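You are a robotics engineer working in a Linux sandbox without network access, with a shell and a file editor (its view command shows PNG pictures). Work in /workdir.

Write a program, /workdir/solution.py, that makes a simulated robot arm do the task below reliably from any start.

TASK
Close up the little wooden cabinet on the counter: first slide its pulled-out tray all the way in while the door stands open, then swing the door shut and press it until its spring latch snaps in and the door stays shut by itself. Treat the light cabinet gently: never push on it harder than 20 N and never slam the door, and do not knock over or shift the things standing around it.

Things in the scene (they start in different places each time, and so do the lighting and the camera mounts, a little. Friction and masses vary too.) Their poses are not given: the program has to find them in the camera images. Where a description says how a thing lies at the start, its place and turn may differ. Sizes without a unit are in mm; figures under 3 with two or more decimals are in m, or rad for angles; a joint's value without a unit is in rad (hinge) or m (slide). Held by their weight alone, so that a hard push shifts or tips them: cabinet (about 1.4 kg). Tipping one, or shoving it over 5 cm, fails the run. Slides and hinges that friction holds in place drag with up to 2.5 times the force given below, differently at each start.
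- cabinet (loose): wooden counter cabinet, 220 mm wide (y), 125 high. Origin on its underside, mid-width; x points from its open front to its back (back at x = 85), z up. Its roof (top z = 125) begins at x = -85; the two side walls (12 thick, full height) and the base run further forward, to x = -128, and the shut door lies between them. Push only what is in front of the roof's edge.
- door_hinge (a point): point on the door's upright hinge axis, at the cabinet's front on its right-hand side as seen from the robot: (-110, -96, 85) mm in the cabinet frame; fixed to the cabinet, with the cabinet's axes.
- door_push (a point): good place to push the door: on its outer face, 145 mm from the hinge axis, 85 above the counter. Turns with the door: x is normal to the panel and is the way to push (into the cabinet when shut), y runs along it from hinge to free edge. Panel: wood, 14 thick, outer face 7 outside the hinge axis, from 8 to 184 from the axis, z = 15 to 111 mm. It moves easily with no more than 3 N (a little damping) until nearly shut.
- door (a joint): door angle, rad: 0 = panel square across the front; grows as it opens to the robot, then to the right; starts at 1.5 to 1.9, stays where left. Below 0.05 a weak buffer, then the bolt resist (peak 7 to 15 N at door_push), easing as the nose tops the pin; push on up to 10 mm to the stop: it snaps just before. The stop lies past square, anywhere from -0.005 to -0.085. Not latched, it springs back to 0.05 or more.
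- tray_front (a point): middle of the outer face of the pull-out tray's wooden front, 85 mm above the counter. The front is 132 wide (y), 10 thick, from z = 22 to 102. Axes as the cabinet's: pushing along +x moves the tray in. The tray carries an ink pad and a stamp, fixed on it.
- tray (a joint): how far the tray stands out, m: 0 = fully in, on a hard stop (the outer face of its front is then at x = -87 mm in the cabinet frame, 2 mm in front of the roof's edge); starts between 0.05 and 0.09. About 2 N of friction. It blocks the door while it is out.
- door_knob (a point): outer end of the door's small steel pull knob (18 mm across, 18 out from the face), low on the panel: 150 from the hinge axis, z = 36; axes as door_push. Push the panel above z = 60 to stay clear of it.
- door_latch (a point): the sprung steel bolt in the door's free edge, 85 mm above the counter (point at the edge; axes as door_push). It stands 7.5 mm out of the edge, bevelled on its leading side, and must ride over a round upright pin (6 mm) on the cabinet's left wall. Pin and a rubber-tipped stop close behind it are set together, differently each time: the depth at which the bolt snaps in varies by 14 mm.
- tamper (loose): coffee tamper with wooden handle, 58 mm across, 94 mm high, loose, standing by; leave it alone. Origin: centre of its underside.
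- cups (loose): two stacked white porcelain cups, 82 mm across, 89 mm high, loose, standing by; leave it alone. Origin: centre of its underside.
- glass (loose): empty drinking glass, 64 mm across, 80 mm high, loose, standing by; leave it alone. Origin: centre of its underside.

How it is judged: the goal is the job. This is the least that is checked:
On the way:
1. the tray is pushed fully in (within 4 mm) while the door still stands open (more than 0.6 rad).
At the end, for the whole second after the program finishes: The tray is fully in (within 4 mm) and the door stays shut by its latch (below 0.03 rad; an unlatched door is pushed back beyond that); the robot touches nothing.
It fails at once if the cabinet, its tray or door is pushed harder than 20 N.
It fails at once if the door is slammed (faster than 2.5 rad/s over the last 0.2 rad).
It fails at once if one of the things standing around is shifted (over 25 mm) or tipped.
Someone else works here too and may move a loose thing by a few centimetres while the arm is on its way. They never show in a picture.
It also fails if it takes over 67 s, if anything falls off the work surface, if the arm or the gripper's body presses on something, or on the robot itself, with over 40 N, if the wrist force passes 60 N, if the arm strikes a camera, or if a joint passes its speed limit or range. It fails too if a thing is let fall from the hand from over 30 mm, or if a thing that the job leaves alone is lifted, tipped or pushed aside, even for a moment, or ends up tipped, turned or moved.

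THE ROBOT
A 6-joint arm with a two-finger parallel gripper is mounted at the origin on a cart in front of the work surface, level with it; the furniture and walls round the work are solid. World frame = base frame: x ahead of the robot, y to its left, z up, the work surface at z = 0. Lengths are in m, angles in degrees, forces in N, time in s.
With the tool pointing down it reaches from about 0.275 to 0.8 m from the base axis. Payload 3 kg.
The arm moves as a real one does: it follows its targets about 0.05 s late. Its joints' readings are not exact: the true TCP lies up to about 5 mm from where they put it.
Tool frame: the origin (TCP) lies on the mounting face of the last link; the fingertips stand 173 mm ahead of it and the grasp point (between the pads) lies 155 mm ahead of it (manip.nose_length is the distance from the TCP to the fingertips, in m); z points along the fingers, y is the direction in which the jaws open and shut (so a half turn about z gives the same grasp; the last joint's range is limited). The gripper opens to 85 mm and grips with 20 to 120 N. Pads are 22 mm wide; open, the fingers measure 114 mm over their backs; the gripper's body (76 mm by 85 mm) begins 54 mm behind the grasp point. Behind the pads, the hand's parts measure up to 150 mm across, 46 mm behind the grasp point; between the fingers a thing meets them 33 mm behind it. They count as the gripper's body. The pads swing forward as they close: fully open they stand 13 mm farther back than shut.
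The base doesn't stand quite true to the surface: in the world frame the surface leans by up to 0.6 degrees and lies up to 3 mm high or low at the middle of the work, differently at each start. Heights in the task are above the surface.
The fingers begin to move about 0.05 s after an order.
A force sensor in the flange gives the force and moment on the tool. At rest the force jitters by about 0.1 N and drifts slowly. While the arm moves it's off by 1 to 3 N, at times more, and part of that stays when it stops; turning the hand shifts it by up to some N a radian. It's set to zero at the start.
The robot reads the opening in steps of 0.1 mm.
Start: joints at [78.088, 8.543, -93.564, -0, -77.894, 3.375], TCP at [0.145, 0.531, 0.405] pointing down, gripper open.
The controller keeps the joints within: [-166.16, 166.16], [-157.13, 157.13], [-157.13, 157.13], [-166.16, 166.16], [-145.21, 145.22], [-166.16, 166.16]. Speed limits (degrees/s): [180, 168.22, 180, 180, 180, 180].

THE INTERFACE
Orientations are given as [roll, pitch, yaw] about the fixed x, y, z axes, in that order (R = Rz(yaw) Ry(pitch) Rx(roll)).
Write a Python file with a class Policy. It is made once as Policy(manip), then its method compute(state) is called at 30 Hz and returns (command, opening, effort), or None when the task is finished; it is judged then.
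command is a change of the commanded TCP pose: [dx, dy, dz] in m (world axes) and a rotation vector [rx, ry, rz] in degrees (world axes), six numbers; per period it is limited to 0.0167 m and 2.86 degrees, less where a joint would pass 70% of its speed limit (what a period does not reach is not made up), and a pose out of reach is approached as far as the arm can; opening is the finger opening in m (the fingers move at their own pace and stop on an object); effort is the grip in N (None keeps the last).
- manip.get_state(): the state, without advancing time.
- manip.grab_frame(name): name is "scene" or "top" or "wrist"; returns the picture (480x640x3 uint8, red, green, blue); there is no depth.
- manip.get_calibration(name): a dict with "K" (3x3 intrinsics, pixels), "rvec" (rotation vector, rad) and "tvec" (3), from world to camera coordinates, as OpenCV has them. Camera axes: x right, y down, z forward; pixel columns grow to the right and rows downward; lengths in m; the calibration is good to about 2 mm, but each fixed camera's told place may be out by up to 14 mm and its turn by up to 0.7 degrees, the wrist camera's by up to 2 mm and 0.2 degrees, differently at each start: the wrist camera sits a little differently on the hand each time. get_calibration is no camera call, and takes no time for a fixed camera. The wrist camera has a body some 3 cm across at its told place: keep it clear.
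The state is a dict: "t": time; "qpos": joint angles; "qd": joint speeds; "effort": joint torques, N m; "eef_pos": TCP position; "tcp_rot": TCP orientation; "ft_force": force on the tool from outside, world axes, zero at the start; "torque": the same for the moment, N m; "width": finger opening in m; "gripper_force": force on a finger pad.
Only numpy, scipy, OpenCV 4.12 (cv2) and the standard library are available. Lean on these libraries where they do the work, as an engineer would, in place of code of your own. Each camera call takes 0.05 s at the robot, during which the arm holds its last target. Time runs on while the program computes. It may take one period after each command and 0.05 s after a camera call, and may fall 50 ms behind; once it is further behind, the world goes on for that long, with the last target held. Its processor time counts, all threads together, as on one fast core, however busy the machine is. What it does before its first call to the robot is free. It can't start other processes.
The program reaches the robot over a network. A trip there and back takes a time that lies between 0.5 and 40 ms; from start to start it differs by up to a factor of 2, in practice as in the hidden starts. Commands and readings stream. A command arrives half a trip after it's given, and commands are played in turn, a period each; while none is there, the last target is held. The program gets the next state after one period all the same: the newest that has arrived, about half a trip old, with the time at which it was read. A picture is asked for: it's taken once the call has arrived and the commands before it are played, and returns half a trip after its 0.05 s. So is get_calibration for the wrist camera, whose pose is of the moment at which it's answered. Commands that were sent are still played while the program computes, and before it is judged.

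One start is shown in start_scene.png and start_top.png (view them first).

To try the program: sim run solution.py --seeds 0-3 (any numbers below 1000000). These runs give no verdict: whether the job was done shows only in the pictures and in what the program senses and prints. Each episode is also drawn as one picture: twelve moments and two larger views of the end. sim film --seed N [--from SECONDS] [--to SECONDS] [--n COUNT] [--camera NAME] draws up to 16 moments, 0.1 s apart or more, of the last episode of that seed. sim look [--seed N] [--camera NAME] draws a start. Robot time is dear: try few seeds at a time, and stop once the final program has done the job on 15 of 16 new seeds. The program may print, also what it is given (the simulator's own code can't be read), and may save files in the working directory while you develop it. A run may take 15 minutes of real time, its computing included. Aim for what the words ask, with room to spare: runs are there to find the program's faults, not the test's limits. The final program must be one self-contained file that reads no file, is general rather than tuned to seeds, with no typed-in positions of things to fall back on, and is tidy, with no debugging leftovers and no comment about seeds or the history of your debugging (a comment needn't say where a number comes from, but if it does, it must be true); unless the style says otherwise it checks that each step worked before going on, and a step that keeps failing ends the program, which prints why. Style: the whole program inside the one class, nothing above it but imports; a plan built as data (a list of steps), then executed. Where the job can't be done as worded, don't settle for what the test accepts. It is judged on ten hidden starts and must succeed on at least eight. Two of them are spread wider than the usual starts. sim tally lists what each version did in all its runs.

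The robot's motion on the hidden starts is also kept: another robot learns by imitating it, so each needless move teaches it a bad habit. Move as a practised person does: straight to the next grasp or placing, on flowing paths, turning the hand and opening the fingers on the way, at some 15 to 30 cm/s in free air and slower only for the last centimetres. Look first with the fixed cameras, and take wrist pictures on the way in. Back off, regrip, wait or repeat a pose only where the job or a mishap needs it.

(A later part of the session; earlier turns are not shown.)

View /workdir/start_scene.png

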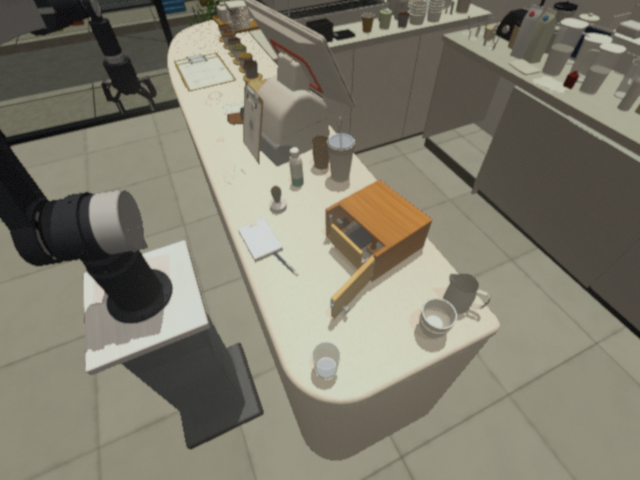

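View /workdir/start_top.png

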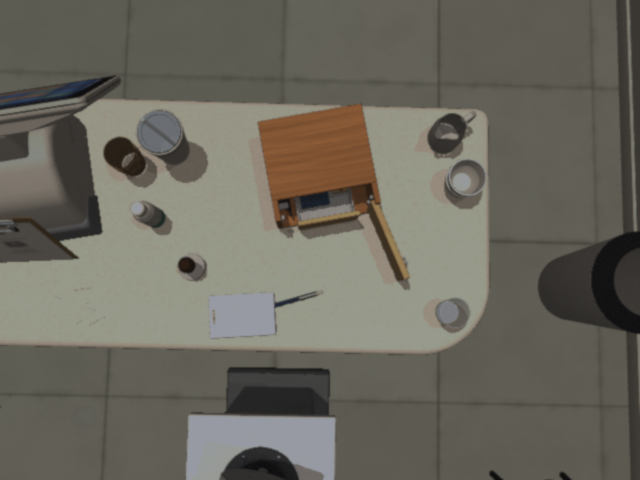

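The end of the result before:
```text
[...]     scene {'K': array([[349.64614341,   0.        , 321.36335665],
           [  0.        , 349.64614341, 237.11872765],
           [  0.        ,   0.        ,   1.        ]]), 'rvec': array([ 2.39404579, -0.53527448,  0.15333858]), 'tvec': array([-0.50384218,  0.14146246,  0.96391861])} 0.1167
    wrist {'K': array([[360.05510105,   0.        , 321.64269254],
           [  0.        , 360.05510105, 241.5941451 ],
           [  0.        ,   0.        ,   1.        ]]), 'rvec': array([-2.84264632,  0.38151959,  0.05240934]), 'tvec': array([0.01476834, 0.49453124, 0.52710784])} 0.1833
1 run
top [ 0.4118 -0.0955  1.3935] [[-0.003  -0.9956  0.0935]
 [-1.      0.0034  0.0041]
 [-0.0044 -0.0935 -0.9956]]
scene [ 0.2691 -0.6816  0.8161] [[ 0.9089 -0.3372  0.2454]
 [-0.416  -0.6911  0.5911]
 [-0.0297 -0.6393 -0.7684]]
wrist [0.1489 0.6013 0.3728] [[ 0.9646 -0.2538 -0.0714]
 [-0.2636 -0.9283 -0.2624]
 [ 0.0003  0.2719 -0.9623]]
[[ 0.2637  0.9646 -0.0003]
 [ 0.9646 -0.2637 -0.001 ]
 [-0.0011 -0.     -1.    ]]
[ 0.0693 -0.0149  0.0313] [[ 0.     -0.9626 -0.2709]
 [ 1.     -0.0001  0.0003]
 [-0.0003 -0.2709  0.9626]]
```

```bash
cd /workdir; python3 -c "
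import cv2,numpy as np
ims=[cv2.imread(f'pics/look_{1+2*i}.png') for i in range(8)]+[cv2.imread('start_top.png')]
cr=[cv2.resize(i[70:330,190:450],None,fx=2.4,fy=2.4,interpolation=cv2.INTER_CUBIC) for i in ims]
g=lambda l:np.vstack([np.hstack(l[k:k+3]) for k in(0,3,6)])
cv2.imwrite('dev/t.png',g(cr))
def f(i):
    i=i.astype(np.float32)+8
    return np.clip((i[...,2]-i[...,0])/(i[...,2]+i[...,0])*400,0,255).astype(np.uint8)
cv2.imwrite('dev/t2.png',g([f(c) for c in cr]))
"
```

View /workdir/dev/t.png

View /workdir/dev/t2.png

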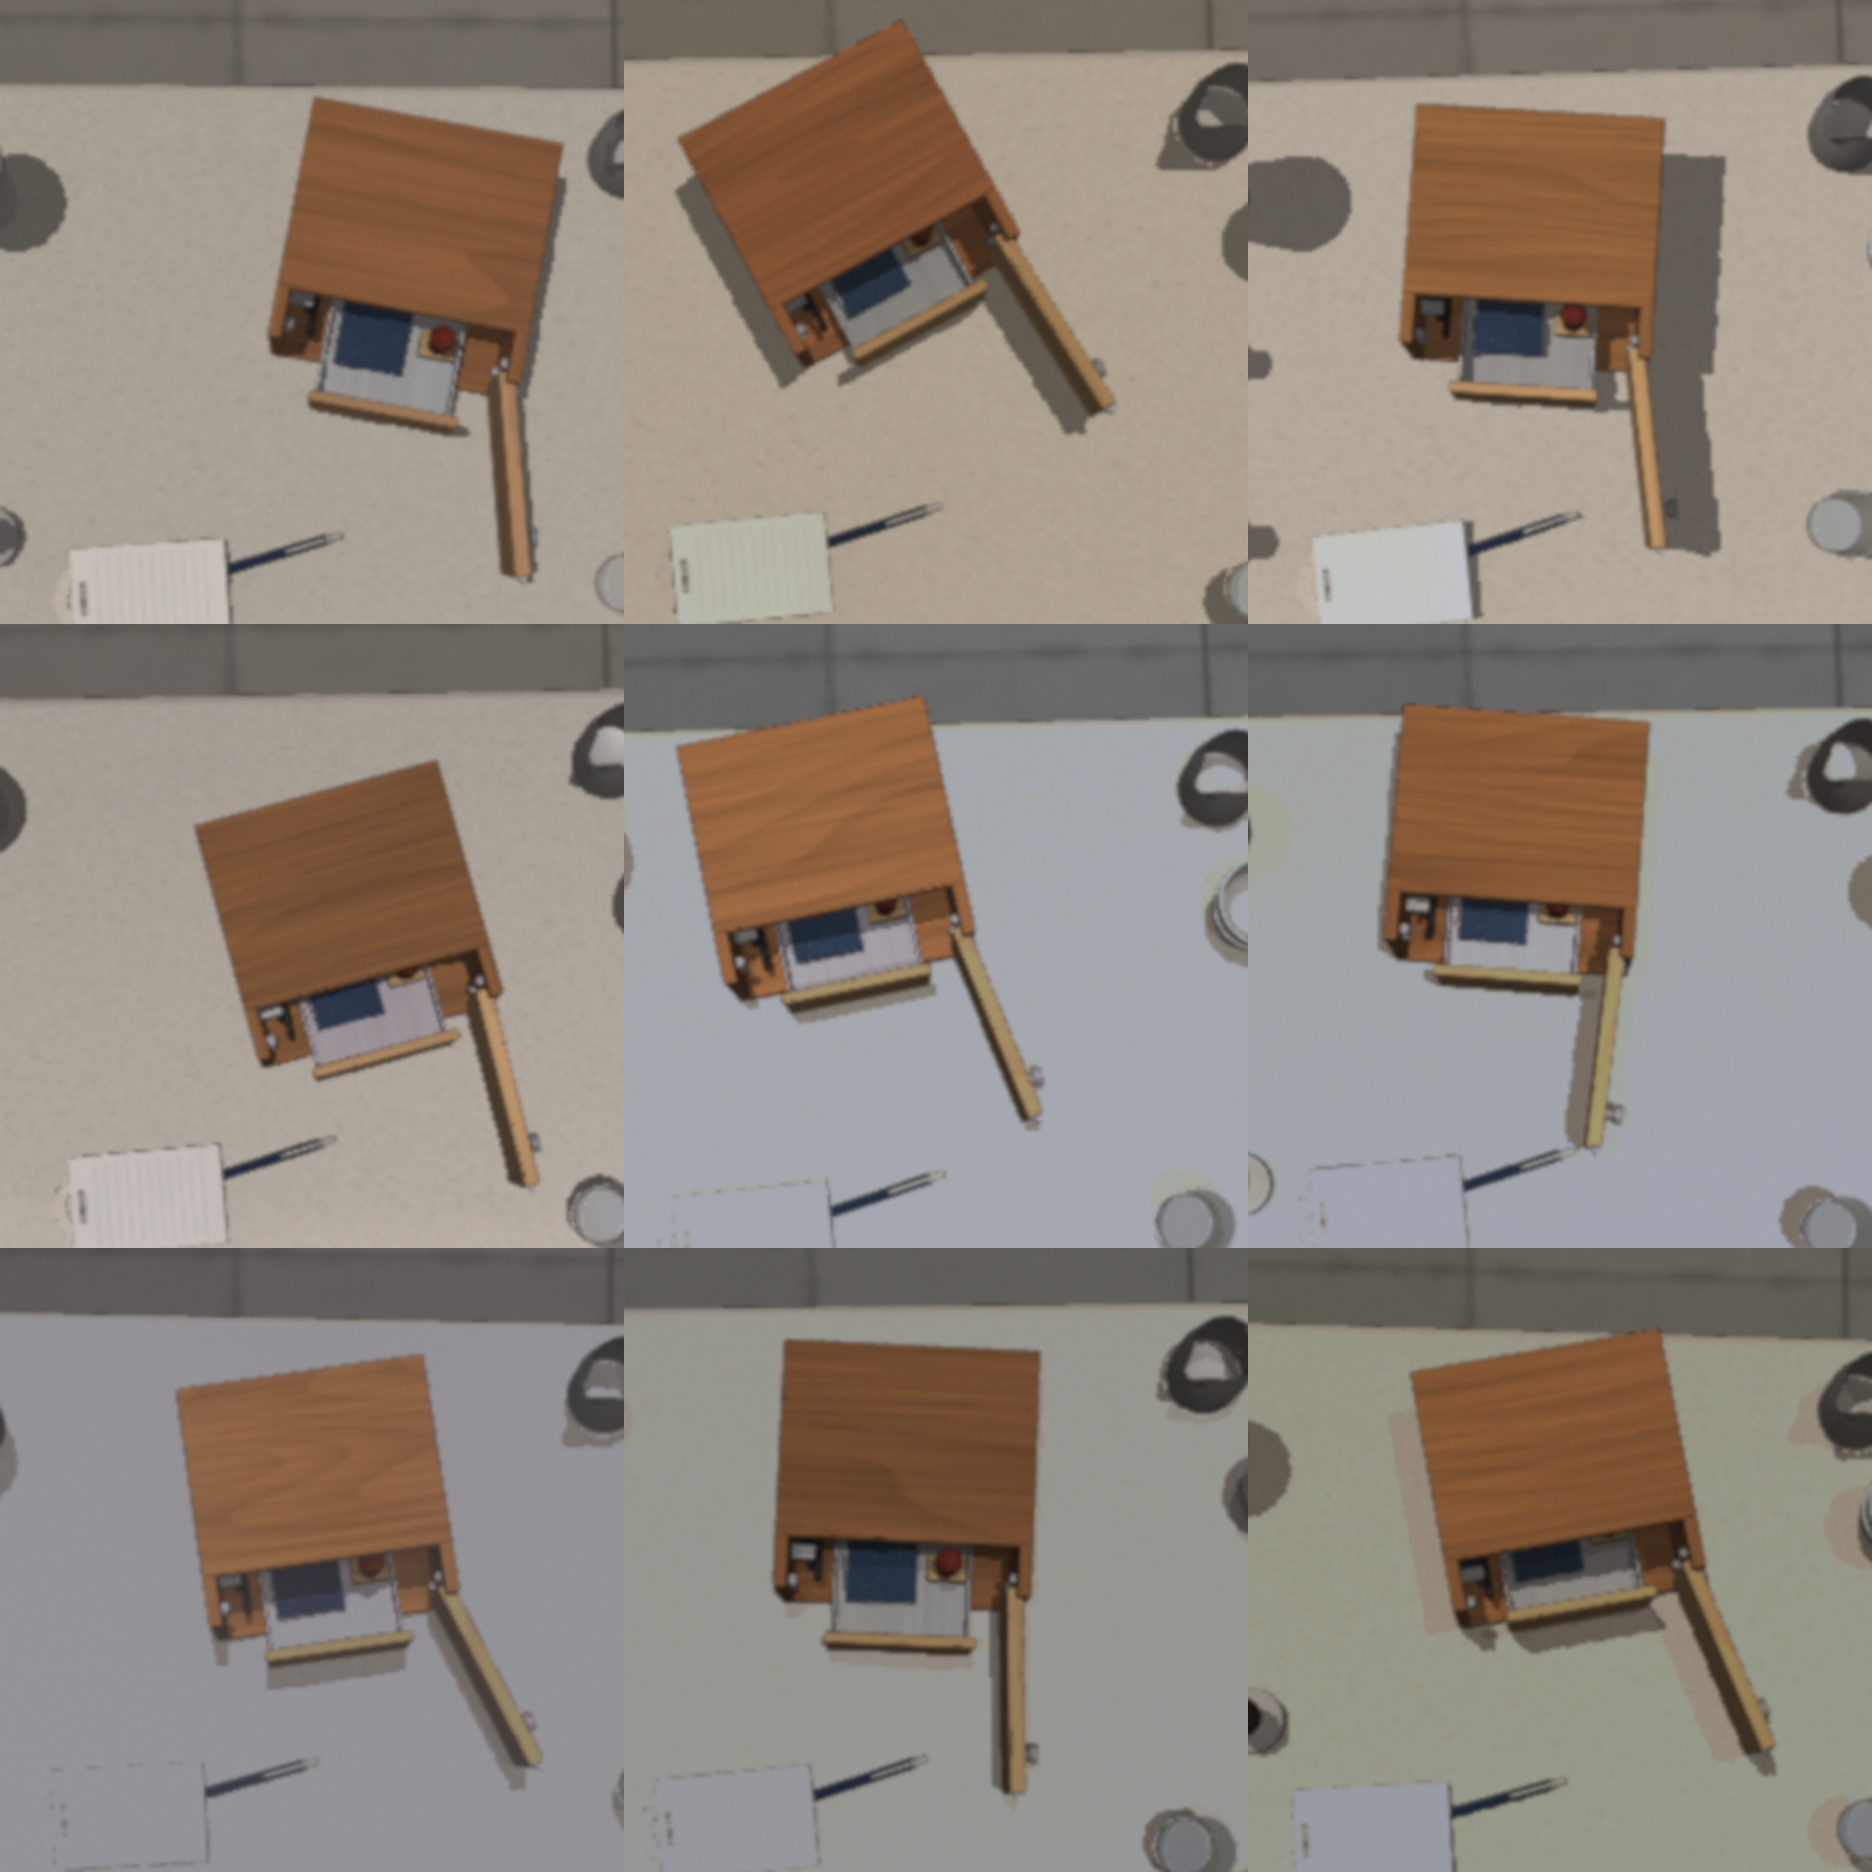

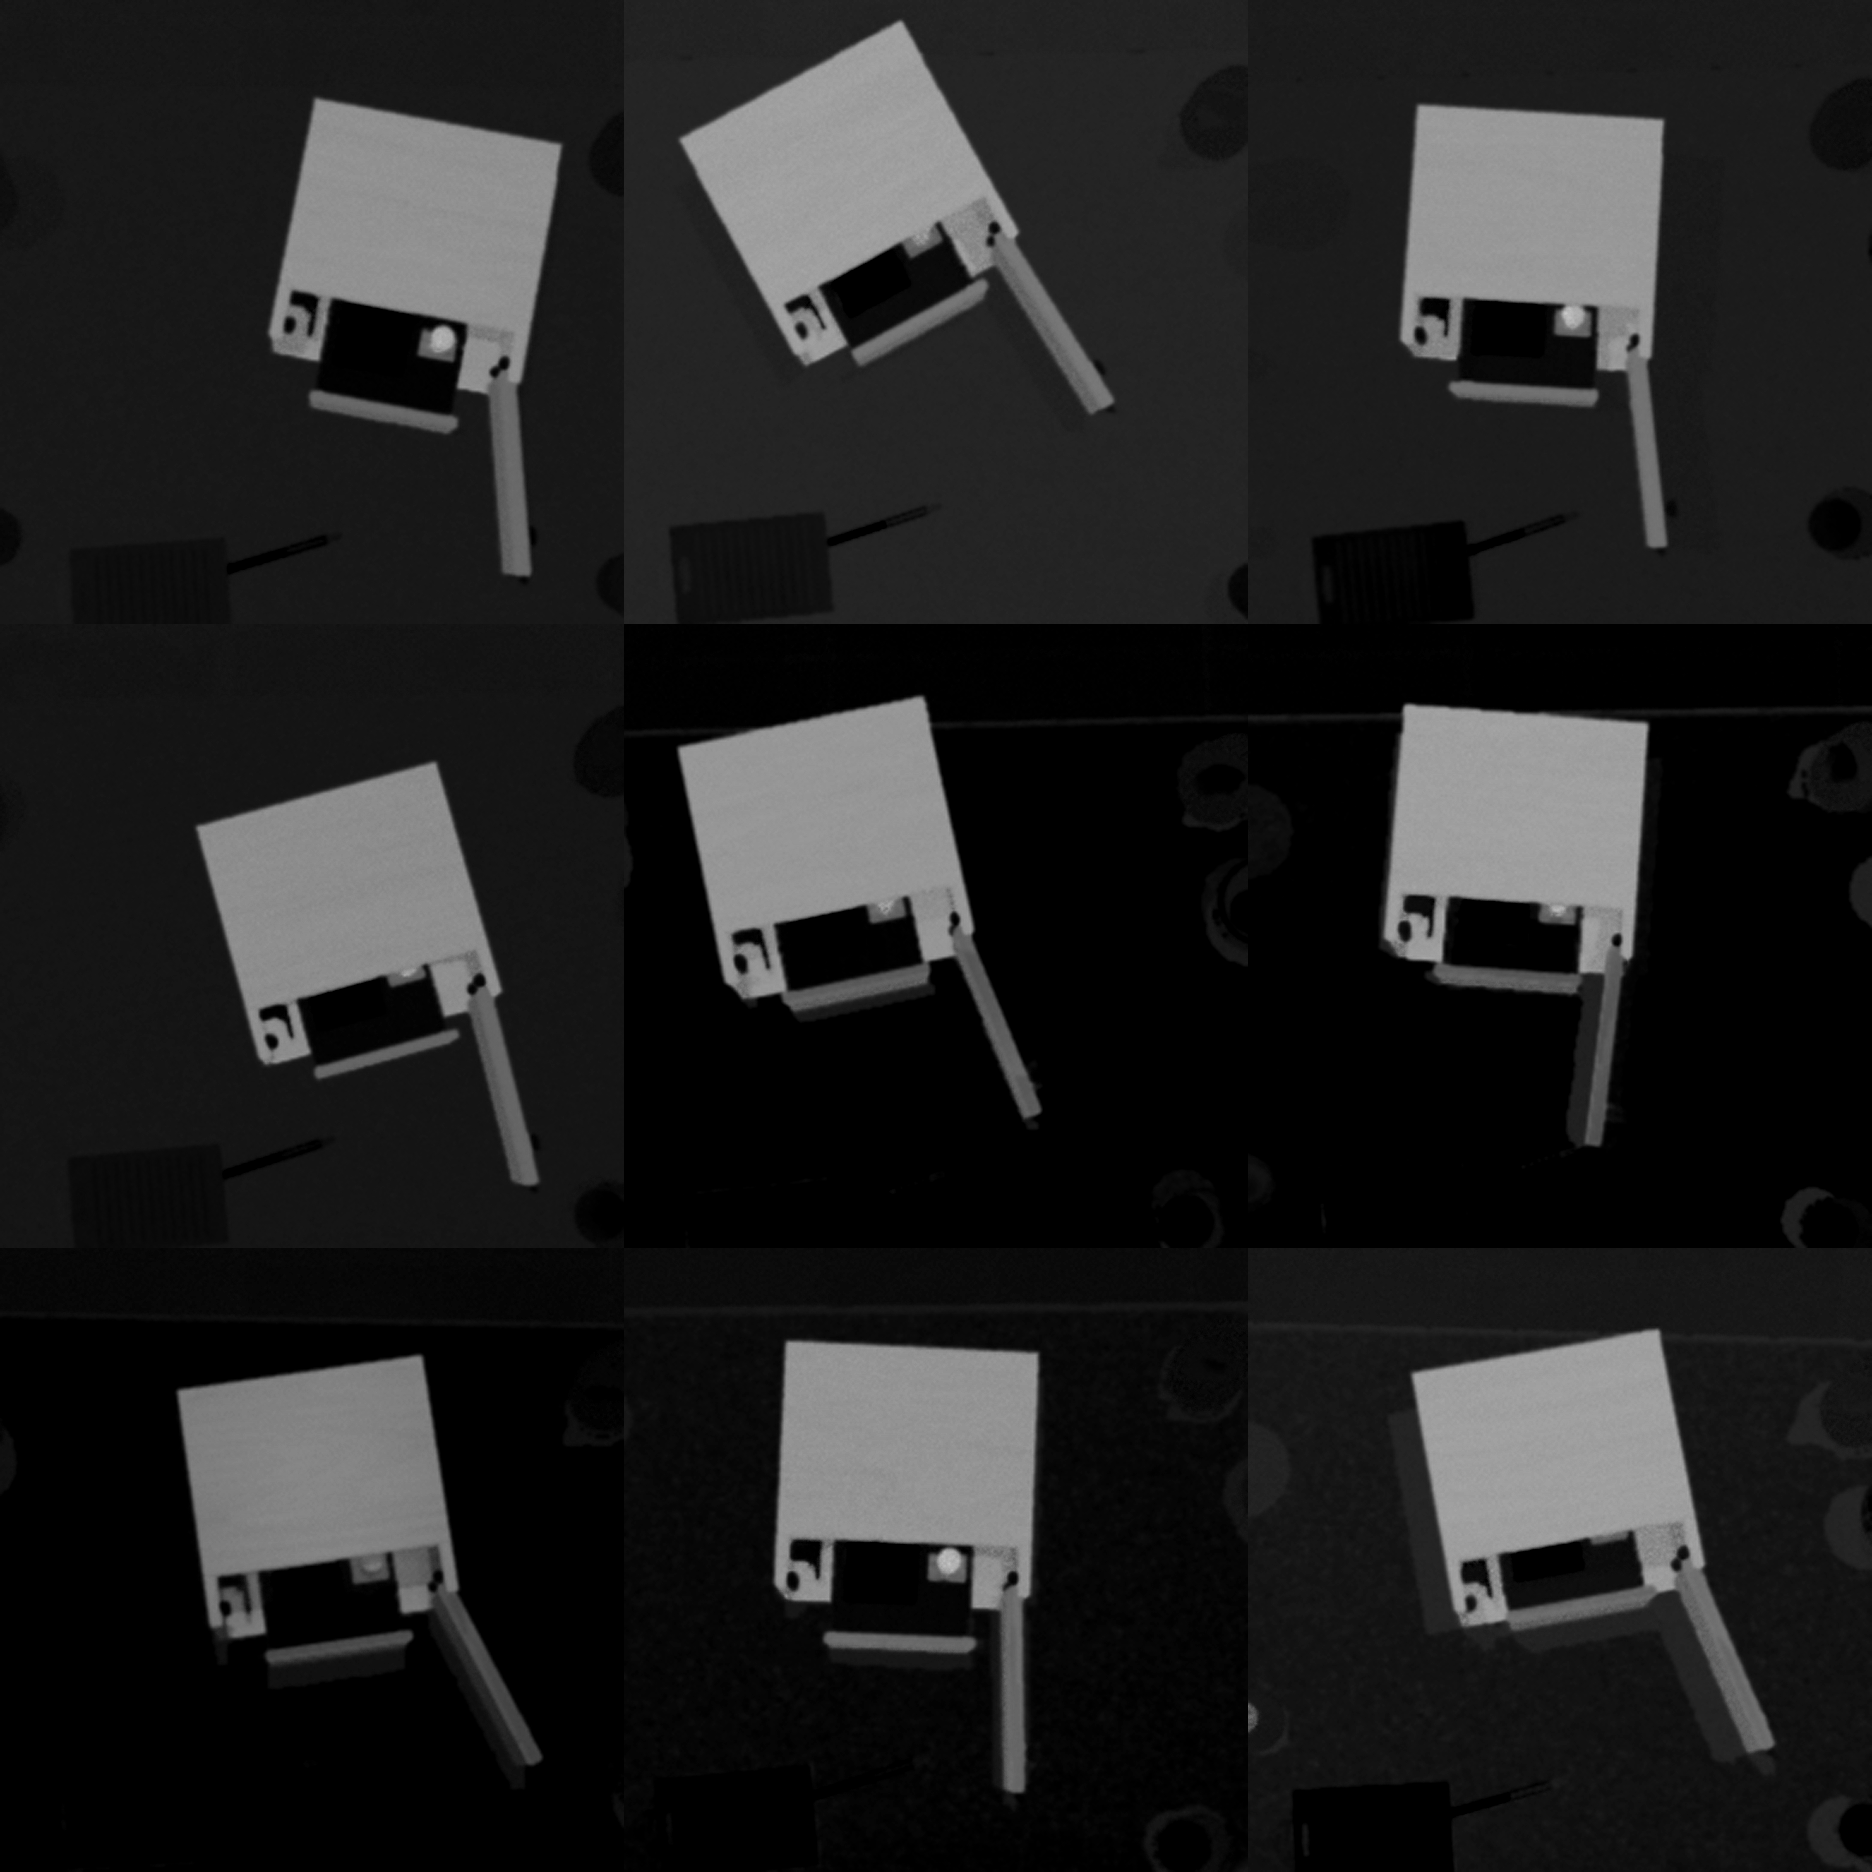

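```bash
cd /workdir; cat > dev/vis.py <<'E'
import cv2, numpy as np
class Vis:
    ROOF_Z=0.125
    HINGE=np.array([-0.110,-0.096,0.0])
    TRAY_IN=-0.087
    # lower and upper corners
    BOXES={"body":((-0.085,-0.110,0),(0.085,0.110,0.125)),
           "left":((-0.128,0.098,0),(-0.085,0.110,0.125)),
           "right":((-0.128,-0.110,0),(-0.085,-0.098,0.125)),
           "base":((-0.128,-0.098,0),(-0.085,0.098,0.012)),
           "tray":((-0.087,-0.066,0.022),(-0.077,0.066,0.102)),
           "door":((-0.007,0.008,0.015),(0.007,0.184,0.111))}
    @staticmethod
    def turn(a):
        c,s=np.cos(a),np.sin(a)
        return np.array([[c,-s,0],[s,c,0],[0,0,1.]])
    def place(s,part,pts,q):
        if part=="door": pts=pts@s.turn(q[4]).T+s.HINGE
        elif part=="tray": pts=pts-[q[5],0,0]
        return pts@s.turn(q[3]).T+q[:3]
    @staticmethod
    def project(view,pts):
        h=pts@view["P"][:,:3].T+view["P"][:,3]
        return h[...,:2]/np.maximum(h[...,2:],1e-3)
    def view(s,img,K,R,t):
        f=img.astype(np.float32)+8
        wood=cv2.GaussianBlur((f[...,0]-f[...,2])/(f[...,0]+f[...,2]),(0,0),0.8)
        return dict(P=K@np.column_stack([R,t]),eye=-R.T@t,wood=wood,f=K[0,0])
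    @staticmethod
    def sample(view,px):
        px=px.astype(np.float32)
        return cv2.remap(view["wood"],px[...,0],px[...,1],cv2.INTER_LINEAR,borderMode=cv2.BORDER_CONSTANT,borderValue=np.nan)
    def search(s,view,q,reach,turns):
        cell=0.005
        n=int(reach/cell)+36
        g=np.arange(-n,n+1)*cell
        X,Y=np.meshgrid(g,g,indexing="ij")
        w=s.sample(view,s.project(view,np.stack([X+q[0],Y+q[1],np.full_like(X,s.ROOF_Z+q[2])],-1)))
        w=np.nan_to_num(np.clip((w-0.22)/0.08,-1,1))
        x,y=X[n-36:n+37,n-36:n+37],Y[n-36:n+37,n-36:n+37]
        best=(-np.inf,)
        for a in q[3]+turns:
            u,v=x*np.cos(a)+y*np.sin(a),abs(y*np.cos(a)-x*np.sin(a))
            inside=((abs(u)<0.085)&(v<0.11))|((u<0)&(u>-0.128)&(v>0.098)&(v<0.11))
            around=(u>-0.128)&(u<0.11)&(v<0.135)&~inside&((u>-0.085)|(v>0.11)|(v<0.055))
            T=inside.astype(np.float32)-2*around.astype(np.float32)
            sc=cv2.matchTemplate(w,T,cv2.TM_CCORR)/abs(T).sum()
            i,j=np.unravel_index(sc.argmax(),sc.shape)
            if sc[i,j]>best[0]: best=(sc[i,j],g[i+36],g[j+36],a)
        q=q.copy(); q[:2]+=best[1:3]; q[3]=best[3]
        return q,best[0]
    def scan(s,view,q,part,k,values):
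        lo,hi=np.array(s.BOXES[part])
        line=np.linspace([(lo[0]+hi[0])/2,lo[1],hi[2]],[(lo[0]+hi[0])/2,hi[1],hi[2]],24)[2:-2]
        qs=np.tile(q,(len(values),1)); qs[:,k]=values
        w=s.sample(view,s.project(view,np.array([s.place(part,line,c) for c in qs])))
        sc=np.nan_to_num(np.clip(w,0,0.25)).mean(1)
        return np.median(values[sc>0.9*sc.max()]),sc.max()
    def outline(s,view,q):
        out=[];hulls={}
        for part,(lo,hi) in s.BOXES.items():
            c=np.array([[x,y,z] for x in(lo[0],hi[0]) for y in(lo[1],hi[1]) for z in(lo[2],hi[2])])
            px=s.project(view,s.place(part,c,q))
            order=cv2.convexHull(px.astype(np.float32),returnPoints=False).ravel()
            hulls[part]=(c[order],px[order])
        def covered(px,poly):
            e=np.roll(poly,-1,0)-poly; d=px[:,None]-poly
            return (e[:,0]*d[...,1]-e[:,1]*d[...,0]>0).all(1)
        for part,(c,px) in hulls.items():
            if part=="base": continue
            P=[];N=[]
            for i in range(len(c)):
                a,b=c[i-1],c[i]; n=max(int(np.linalg.norm(b-a)/0.005),2)
                P.append(a+(b-a)*((np.arange(n)+.5)/n)[:,None])
                e=px[i]-px[i-1]; N.append(np.tile(np.array([e[1],-e[0]])/(np.linalg.norm(e)+1e-9),(n,1)))
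            P=np.vstack(P);N=np.vstack(N)
            pr=s.project(view,s.place(part,P,q))+2*N
            keep=np.ones(len(P),bool)
            for o,(_,poly) in hulls.items():
                if o!=part:
                    hid=covered(pr,poly)
                    if o=="base" and q[5]>0.03 and part in("body","tray"): hid&=(abs(P[:,1])>0.055)
                    keep&=~hid
            out.append((part,P[keep],N[keep]))
        return out
    def refine(s,view,q,sigma,spans):
        q0=q.copy()
        ppm=view["f"]/np.linalg.norm(view["eye"]-q[:3]-[0,0,s.ROOF_Z])
        for span in spans:
            ol=s.outline(view,q)
            pix=lambda c:np.vstack([s.project(view,s.place(p,P,c)) for p,P,_ in ol])
            N=np.vstack([o[2] for o in ol]); px=pix(q)
            r=int(span*ppm)+2; d=np.arange(-r-1,r+2)
            w=s.sample(view,px[:,None]+d[None,:,None]*N[:,None])
            w=np.clip(w,0.08,0.3)
            g=w[:,:-2]-w[:,2:]
            seen=~np.isnan(g[:,r-2:r+3]).any(1); g=np.nan_to_num(g)
            k=np.clip((g*(1-0.5*(d[1:-1]/r)**2)).argmax(1),1,2*r-1); i=np.arange(len(k))
            a,b,c=g[i,k-1],g[i,k],g[i,k+1]
            off=k-r+(c-a)/np.maximum(np.abs(a)+b+np.abs(c),1e-6)
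            ok=seen&(b>0.04)
            J=np.column_stack([((pix(q+1e-5*e)-px)*N).sum(1)/1e-5 for e in np.eye(6)])
            dq=np.zeros(6)
            for sc in (r/2,r/4,r/8,1):
                W=ok/(1+((off-J@dq)/max(sc,1))**2)**2/4
                dq=np.linalg.solve(J.T@(J*W[:,None])+np.diag(sigma**-2.),J.T@(W*off)+(q0-q)/sigma**2)
            q=q+dq
        good=ok&(abs(off-J@dq)<2)
        parts=np.concatenate([[o[0]]*len(o[1]) for o in ol])
        s.dbg=(px,good,seen)
        return q,{p:(int(good[parts==p].sum()),int(seen[parts==p].sum())) for p in s.BOXES}
    def draw(s,img,z=2):
        im=cv2.resize(img[:,:,::-1],None,fx=z,fy=z,interpolation=cv2.INTER_CUBIC)
        for p,g,se in zip(*s.dbg):
            if abs(p).max()<3000: cv2.circle(im,tuple(((p+.5)*z).astype(int).tolist()),1,(0,255,0) if g else (0,0,255) if se else (255,0,0),-1)
        return im
    def first(s,v):
        q,sc=s.search(v,np.array([0.55,0,0,0,0,0.]),0.45,np.radians(np.arange(-72,73,4)))
        q[4],_=s.scan(v,q,"door",4,np.arange(0.6,2.3,0.02)); q[5],_=s.scan(v,q,"tray",5,np.arange(0.02,0.11,0.002))
        q,info=s.refine(v,q,np.array([.05,.05,.003,.3,.3,.03]),(0.012,0.006,0.004))
        return q,sc,info
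E
cat > dev/t1.py <<'E'
import sys;sys.path.insert(0,'dev')
from vis import *;import pickle,time
np.set_printoptions(precision=4,suppress=True);cv2.setNumThreads(1)
k=pickle.load(open('dev/p0.pkl','rb'))['top'][1]
V=Vis();o=[]
for f in [f'pics/look_{1+2*i}.png' for i in range(8)]+['start_top.png']:
    im=cv2.imread(f)[:,:,::-1].copy();t=time.time()
    v=V.view(im,k['K'],cv2.Rodrigues(k['rvec'])[0],k['tvec'])
    print(*V.first(v),time.time()-t);o.append(V.draw(im)[140:660,380:900])
cv2.imwrite('dev/t.png',np.vstack([np.hstack(o[k:k+3]) for k in(0,3,6)]))
E
python3 dev/t1.py
```

View /workdir/dev/t.png

```text
[ 0.7007 -0.191  -0.002  -0.188   1.823   0.0862] 0.9390457 {'body': (130, 155), 'left': (34, 35), 'right': (17, 17), 'base': (0, 0), 'tray': (86, 86), 'door': (87, 87)} 0.08741188049316406
[ 0.7457 -0.0104  0.0024  0.4967  1.6309  0.066 ] 0.9381308 {'body': (146, 163), 'left': (33, 35), 'right': (22, 22), 'base': (0, 0), 'tray': (67, 82), 'door': (87, 87)} 0.055013179779052734
[ 0.7085 -0.0751 -0.0032 -0.0687  1.7417  0.0732] 0.9273495 {'body': (133, 155), 'left': (8, 35), 'right': (27, 31), 'base': (0, 0), 'tray': (84, 86), 'door': (64, 87)} 0.05710268020629883
[ 0.6611 -0.1203 -0.0021  0.2997  1.483   0.065 ] 0.93623114 {'body': (116, 162), 'left': (19, 35), 'right': (17, 25), 'base': (0, 0), 'tray': (67, 86), 'door': (84, 87)} 0.0490109920501709
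[ 0.7234  0.0036 -0.0036  0.2063  1.7359  0.0646] 0.94542116 {'body': (132, 154), 'left': (35, 35), 'right': (30, 30), 'base': (0, 0), 'tray': (80, 82), 'door': (81, 87)} 0.05029916763305664
[ 0.728  -0.0615 -0.0024 -0.0954  1.5331  0.0576] 0.9289699 {'body': (133, 163), 'left': (7, 35), 'right': (7, 34), 'base': (0, 0), 'tray': (59, 80), 'door': (58, 84)} 0.053053855895996094
[ 0.6959 -0.1007 -0.001   0.1361  1.8733  0.0723] 0.917894 {'body': (103, 155), 'left': (9, 35), 'right': (2, 14), 'base': (0, 0), 'tray': (31, 86), 'door': (31, 87)} 0.060389041900634766
[ 0.7185 -0.0731  0.0001 -0.052   1.6325  0.0833] 0.91249937 {'body': (130, 155), 'left': (35, 35), 'right': (33, 33), 'base': (0, 0), 'tray': (59, 86), 'door': (86, 86)} 0.05647158622741699
[ 0.717  -0.0903 -0.001   0.1814  1.7775  0.0556] 0.943352 {'body': (135, 157), 'left': (35, 35), 'right': (18, 18), 'base': (0, 0), 'tray': (76, 78), 'door': (87, 87)} 0.05468463897705078
```

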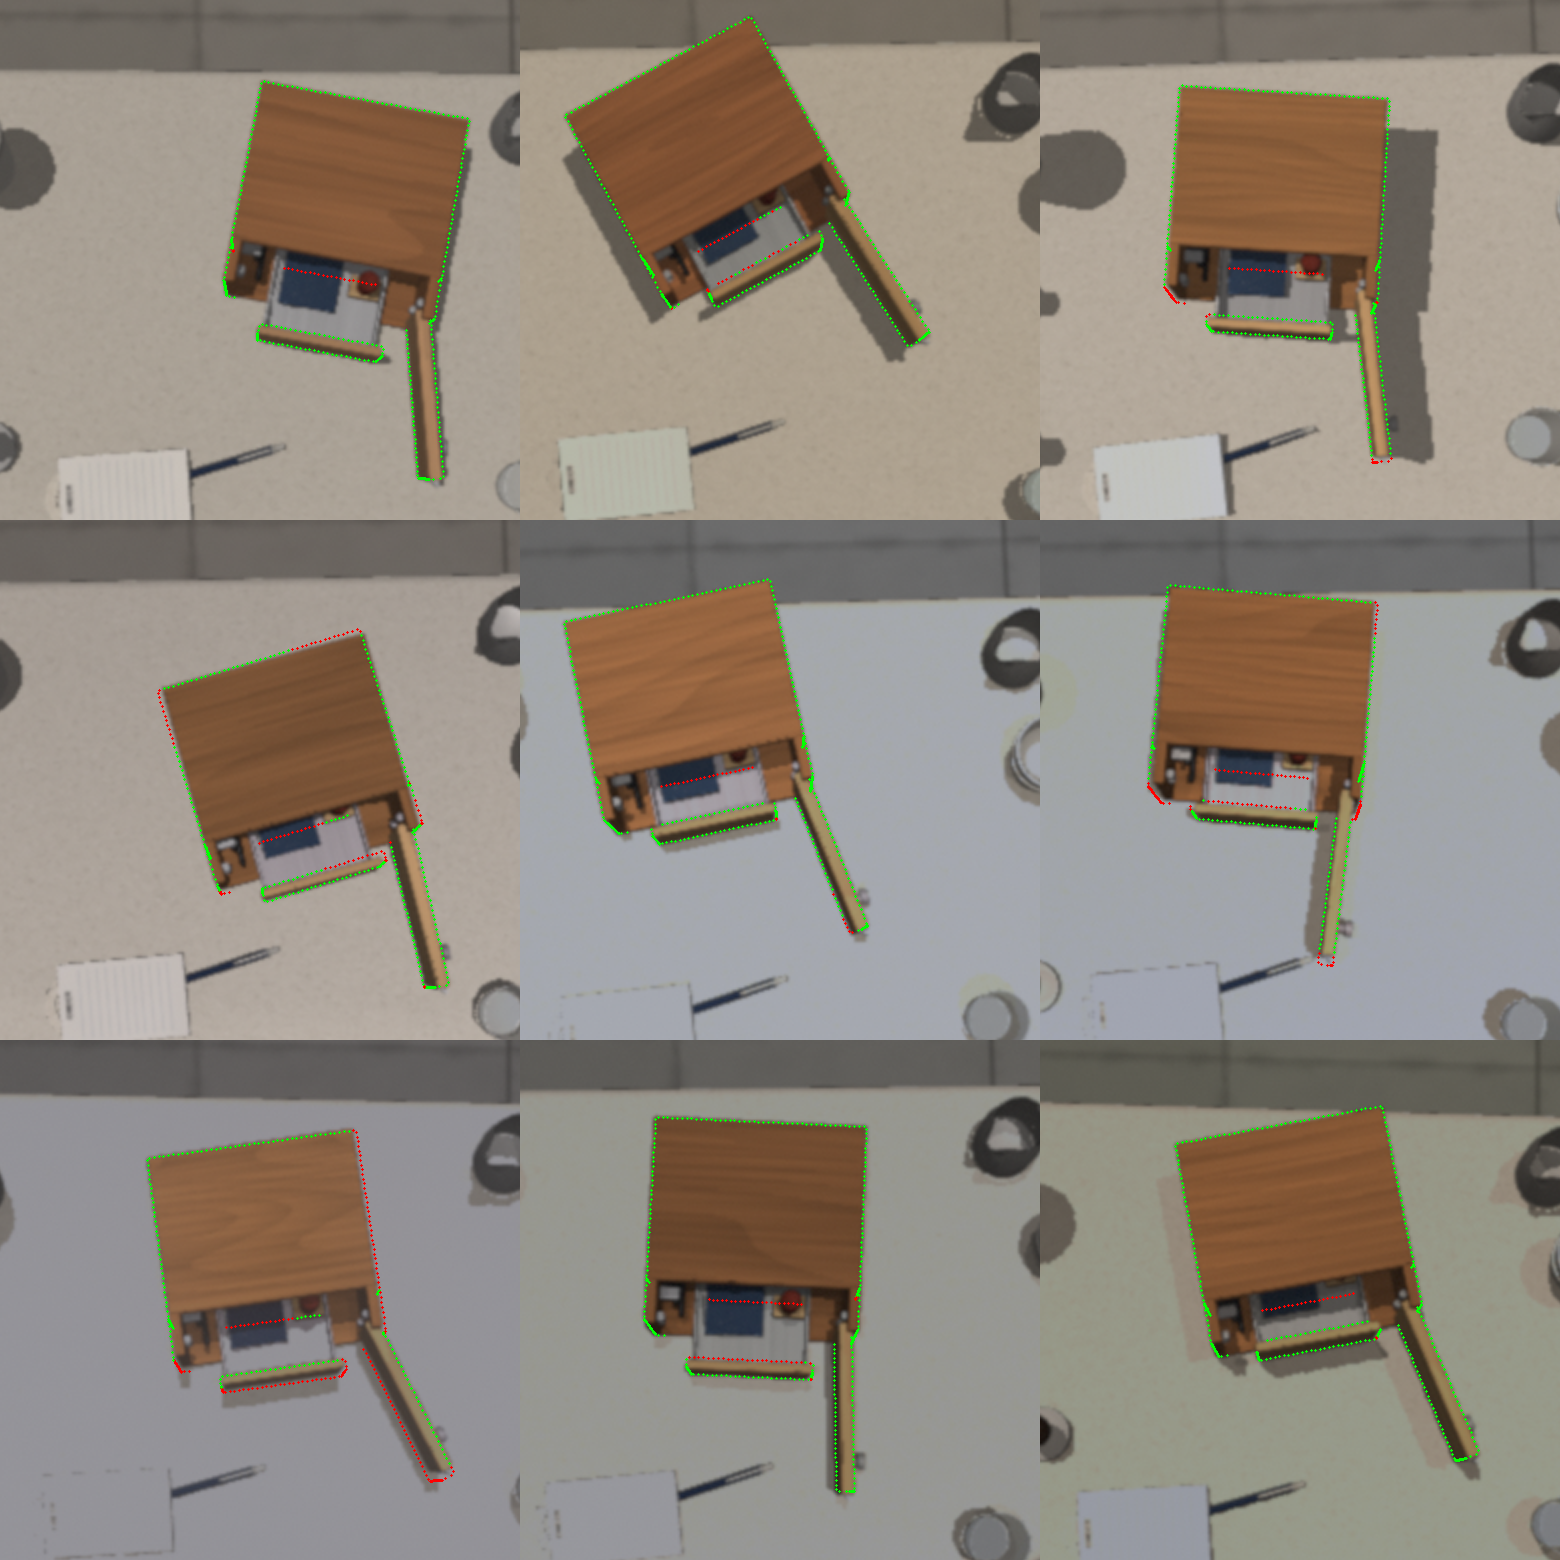

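```bash
cd /workdir; python3 - <<'E'
s=open('dev/vis.py').read()
s=s.replace('"body":((-0.085,-0.110,0),','"body":((-0.085,-0.110,0.113),').replace('(-0.085,0.110,0.125)','(0.085,0.110,0.125)').replace('(-0.085,-0.098,0.125)','(0.085,-0.098,0.125)').replace('(-0.085,0.098,0.012)','(0.085,0.098,0.012)')
open('dev/vis.py','w').write(s)
open('dev/probe1.py','w').write(s+'''
import pickle,time
from scipy.spatial.transform import Rotation as Ro
from scipy.interpolate import BSpline
class Policy(Vis):
    def __init__(s,m):
        s.m=m; s.g=s.run(); s.log=[]; s.pics=[]; s.ph=""; s.speed=0
    def compute(s,st):
        s.st=st
        r=next(s.g,None)
        s.log.append((s.ph,st,s.tip.copy()))
        if r is None:
            pickle.dump((s.log,s.pics,s.q),open("/workdir/dev/log_%d.pkl"%round(s.q0[1]*-1000),"wb")); print(s.q0)
        return r
    def snap(s,c="wrist"):
        im=s.m.grab_frame(c); st=s.m.get_state(); k=s.m.get_calibration(c); s.pics.append((s.ph,c,im,s.st,st,k,s.m.get_state()))
        return s.view(im,k["K"],cv2.Rodrigues(k["rvec"])[0],k["tvec"])
    def cmd(s,tip,rot):
        n=[0,0,s.m.nose_length]
        d=(tip-rot.apply(n))-(s.tip-s.rot.apply(n)); r=(rot*s.rot.inv()).as_rotvec(degrees=True)
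        s.tip,s.rot=tip,rot
        return np.r_[d,r],0.0,40.
    def glide(s,pts,v,vend,rot=None):
        c=np.vstack([s.tip,pts]);k=min(3,len(c)-1)
        u=np.linspace(0,1,300)
        P=BSpline(np.r_[[0]*k,np.linspace(0,1,len(c)-k+1),[1]*k],c,k)(u)
        ds=np.linalg.norm(np.diff(P,axis=0),axis=1);T=np.diff(P,axis=0)/ds[:,None]
        curv=np.linalg.norm(np.diff(T,axis=0),axis=1)/ds[1:]
        lim=np.r_[s.speed,np.minimum(v,np.sqrt(.7/(curv+1e-6))),vend];S=np.r_[0,np.cumsum(ds)]
        V=np.sqrt((lim[None]**2+2*.6*abs(S[None]-S[:,None])).min(1))
        t=np.r_[0,np.cumsum(2*ds/(V[1:]+V[:-1]))];n=int(np.ceil(t[-1]*30))
        r0=s.rot;dr=((rot if rot is not None else r0)*r0.inv()).as_rotvec()
        for i in range(1,n+1):
            a=i/n;p=np.array([np.interp(a*t[-1],t,P[:,j]) for j in range(3)])
            yield s.cmd(p,Ro.from_rotvec(dr*a*a*(3-2*a))*r0)
        s.speed=vend
    def W(s,*p): return s.place("body",np.array(p,float),s.q)
    def hold(s,n):
        s.speed=0
        for _ in range(n): yield s.cmd(s.tip,s.rot)
    def run(s):
        s.rot=Ro.from_euler("xyz",s.st["tcp_rot"],degrees=True); s.tip=s.st["eef_pos"]+s.rot.apply([0,0,s.m.nose_length])
        s.q,sc,info=s.first(s.snap("top")); s.q0=s.q.copy(); s.snap()
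        rot=Ro.from_euler("xyz",[180,-20,np.degrees(s.q[3])],degrees=True)
        x=-.087-s.q[5]-.011
        s.ph="reach"
        yield from s.glide([s.tip+[.15,-.12,0],s.W(x-.08,.2,.23),s.W(x-.05,.03,.19)],.3,.12,rot)
        s.snap(); s.ph="still"
        yield from s.hold(10); s.snap("top")
        v=s.snap()
        q,sc=s.search(v,s.q,.06,np.radians(np.arange(-12,13,4)));print(q,sc)
        s.q,info=s.refine(v,q,np.array([.05,.05,.005,.3,.05,.005]),(0.012,0.006,0.003));print(s.q,info)
        s.ph="down"
        yield from s.glide([s.W(x-.05,0,.09),s.W(x-.04,0,.08),s.W(x-.02,0,.08)],.2,.06)
        s.snap()
        ax=s.turn(s.q[3])[:,0]; f0=s.st["ft_force"]@ax
        s.ph="tray"
        yield from s.glide([s.W(-.110,0,.08)],.08,.01)
        s.ph="seat"
        for i in range(70):
            if f0-s.st["ft_force"]@ax>9: break
            yield s.cmd(s.tip+ax*.01/30,s.rot)
        yield from s.hold(6); s.snap()
        s.ph="over"
        D=lambda a,r,z,off=0:s.place("door",np.array([-off,r,z]),np.r_[s.q[:4],a,0])
        a=s.q[4]
        yield from s.glide([s.W(-.14,0,.085),s.W(-.18,-.01,.15),D(a,.13,.15,-.03)],.2,.1)
        s.snap()
        yield from s.glide([D(a,.13,.15,.045),D(a,.13,.098,.05),D(a,.13,.096,.03)],.2,.06)
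        s.ph="swing"
        A=np.linspace(a,.12,12)
        yield from s.glide([D(b,np.interp(b,[.3,a],[.155,.13]),np.interp(b,[.2,.9],[.07,.096]),.018) for b in A],.15,.01)
        s.ph="latch"; f0=s.st["ft_force"]@ax
        for i in range(130):
            if f0-s.st["ft_force"]@ax>14: break
            yield s.cmd(s.tip+ax*.008/30,s.rot)
        yield from s.hold(6); s.snap()
        s.ph="back"
        for i in range(30): yield s.cmd(s.tip-ax*.015/30,s.rot)
        yield from s.glide([s.tip-ax*.04,s.tip-ax*.06+[0,0,.1]],.2,0)
        yield from s.hold(6); s.snap(); s.snap("top")
''')
E
sim run dev/probe1.py --seeds 0-1; ls dev pics
```

```text
seed 0: ran (20.75 s, 0.07 s of it while the program computed)
  peaks (forces smoothed over 0.04 s; joint_speed as a share of its limit): {'wrist_N': 8.29, 'joint_speed': 0.24}
  printed:
    [ 0.6462149  -0.1812178  -0.0025305  -0.25874417  1.82339282  0.08667529] 0.37981817
    [ 0.64278288 -0.17962839 -0.00634057 -0.18516785  1.82339282  0.08667529] {'body': (45, 65), 'left': (19, 56), 'right': (21, 32), 'base': (0, 0), 'tray': (0, 83), 'door': (0, 83)}
    [ 0.7012149  -0.1912178  -0.0025305  -0.188931    1.82339282  0.08667529]
seed 1: ran (20.47 s, 0.18 s of it while the program computed)
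  peaks (forces smoothed over 0.04 s; joint_speed as a share of its limit): {'wrist_N': 1.5, 'joint_speed': 0.29}
  printed:
    [ 0.64362966 -0.07150577 -0.00583555  0.41412255  1.6181798   0.06644245] 0.47825593
    [ 0.6396137  -0.07409948 -0.00882444  0.48326679  1.69382859  0.06644245] {'body': (60, 79), 'left': (21, 64), 'right': (21, 40), 'base': (0, 0), 'tray': (0, 77), 'door': (13, 59)}
    [ 0.70362966 -0.02150577 -0.00583555  0.48393572  1.6181798   0.06644245]
seed 0 drawn, picture: /workdir/pics/film_3_0.png
seed 1 drawn, picture: /workdir/pics/film_3_1.png
2 run
dev:
log_191.pkl
log_22.pkl
p0.pkl
probe0.py
probe1.py
t.png
t1.py
t2.png
vis.py

pics:
film_3_0.png
film_3_1.png
look_1.png
look_10.png
look_11.png
look_12.png
look_13.png
look_14.png
look_15.png
look_16.png
look_17.png
look_2.png
look_3.png
look_4.png
look_5.png
look_6.png
look_7.png
look_8.png
look_9.png
```

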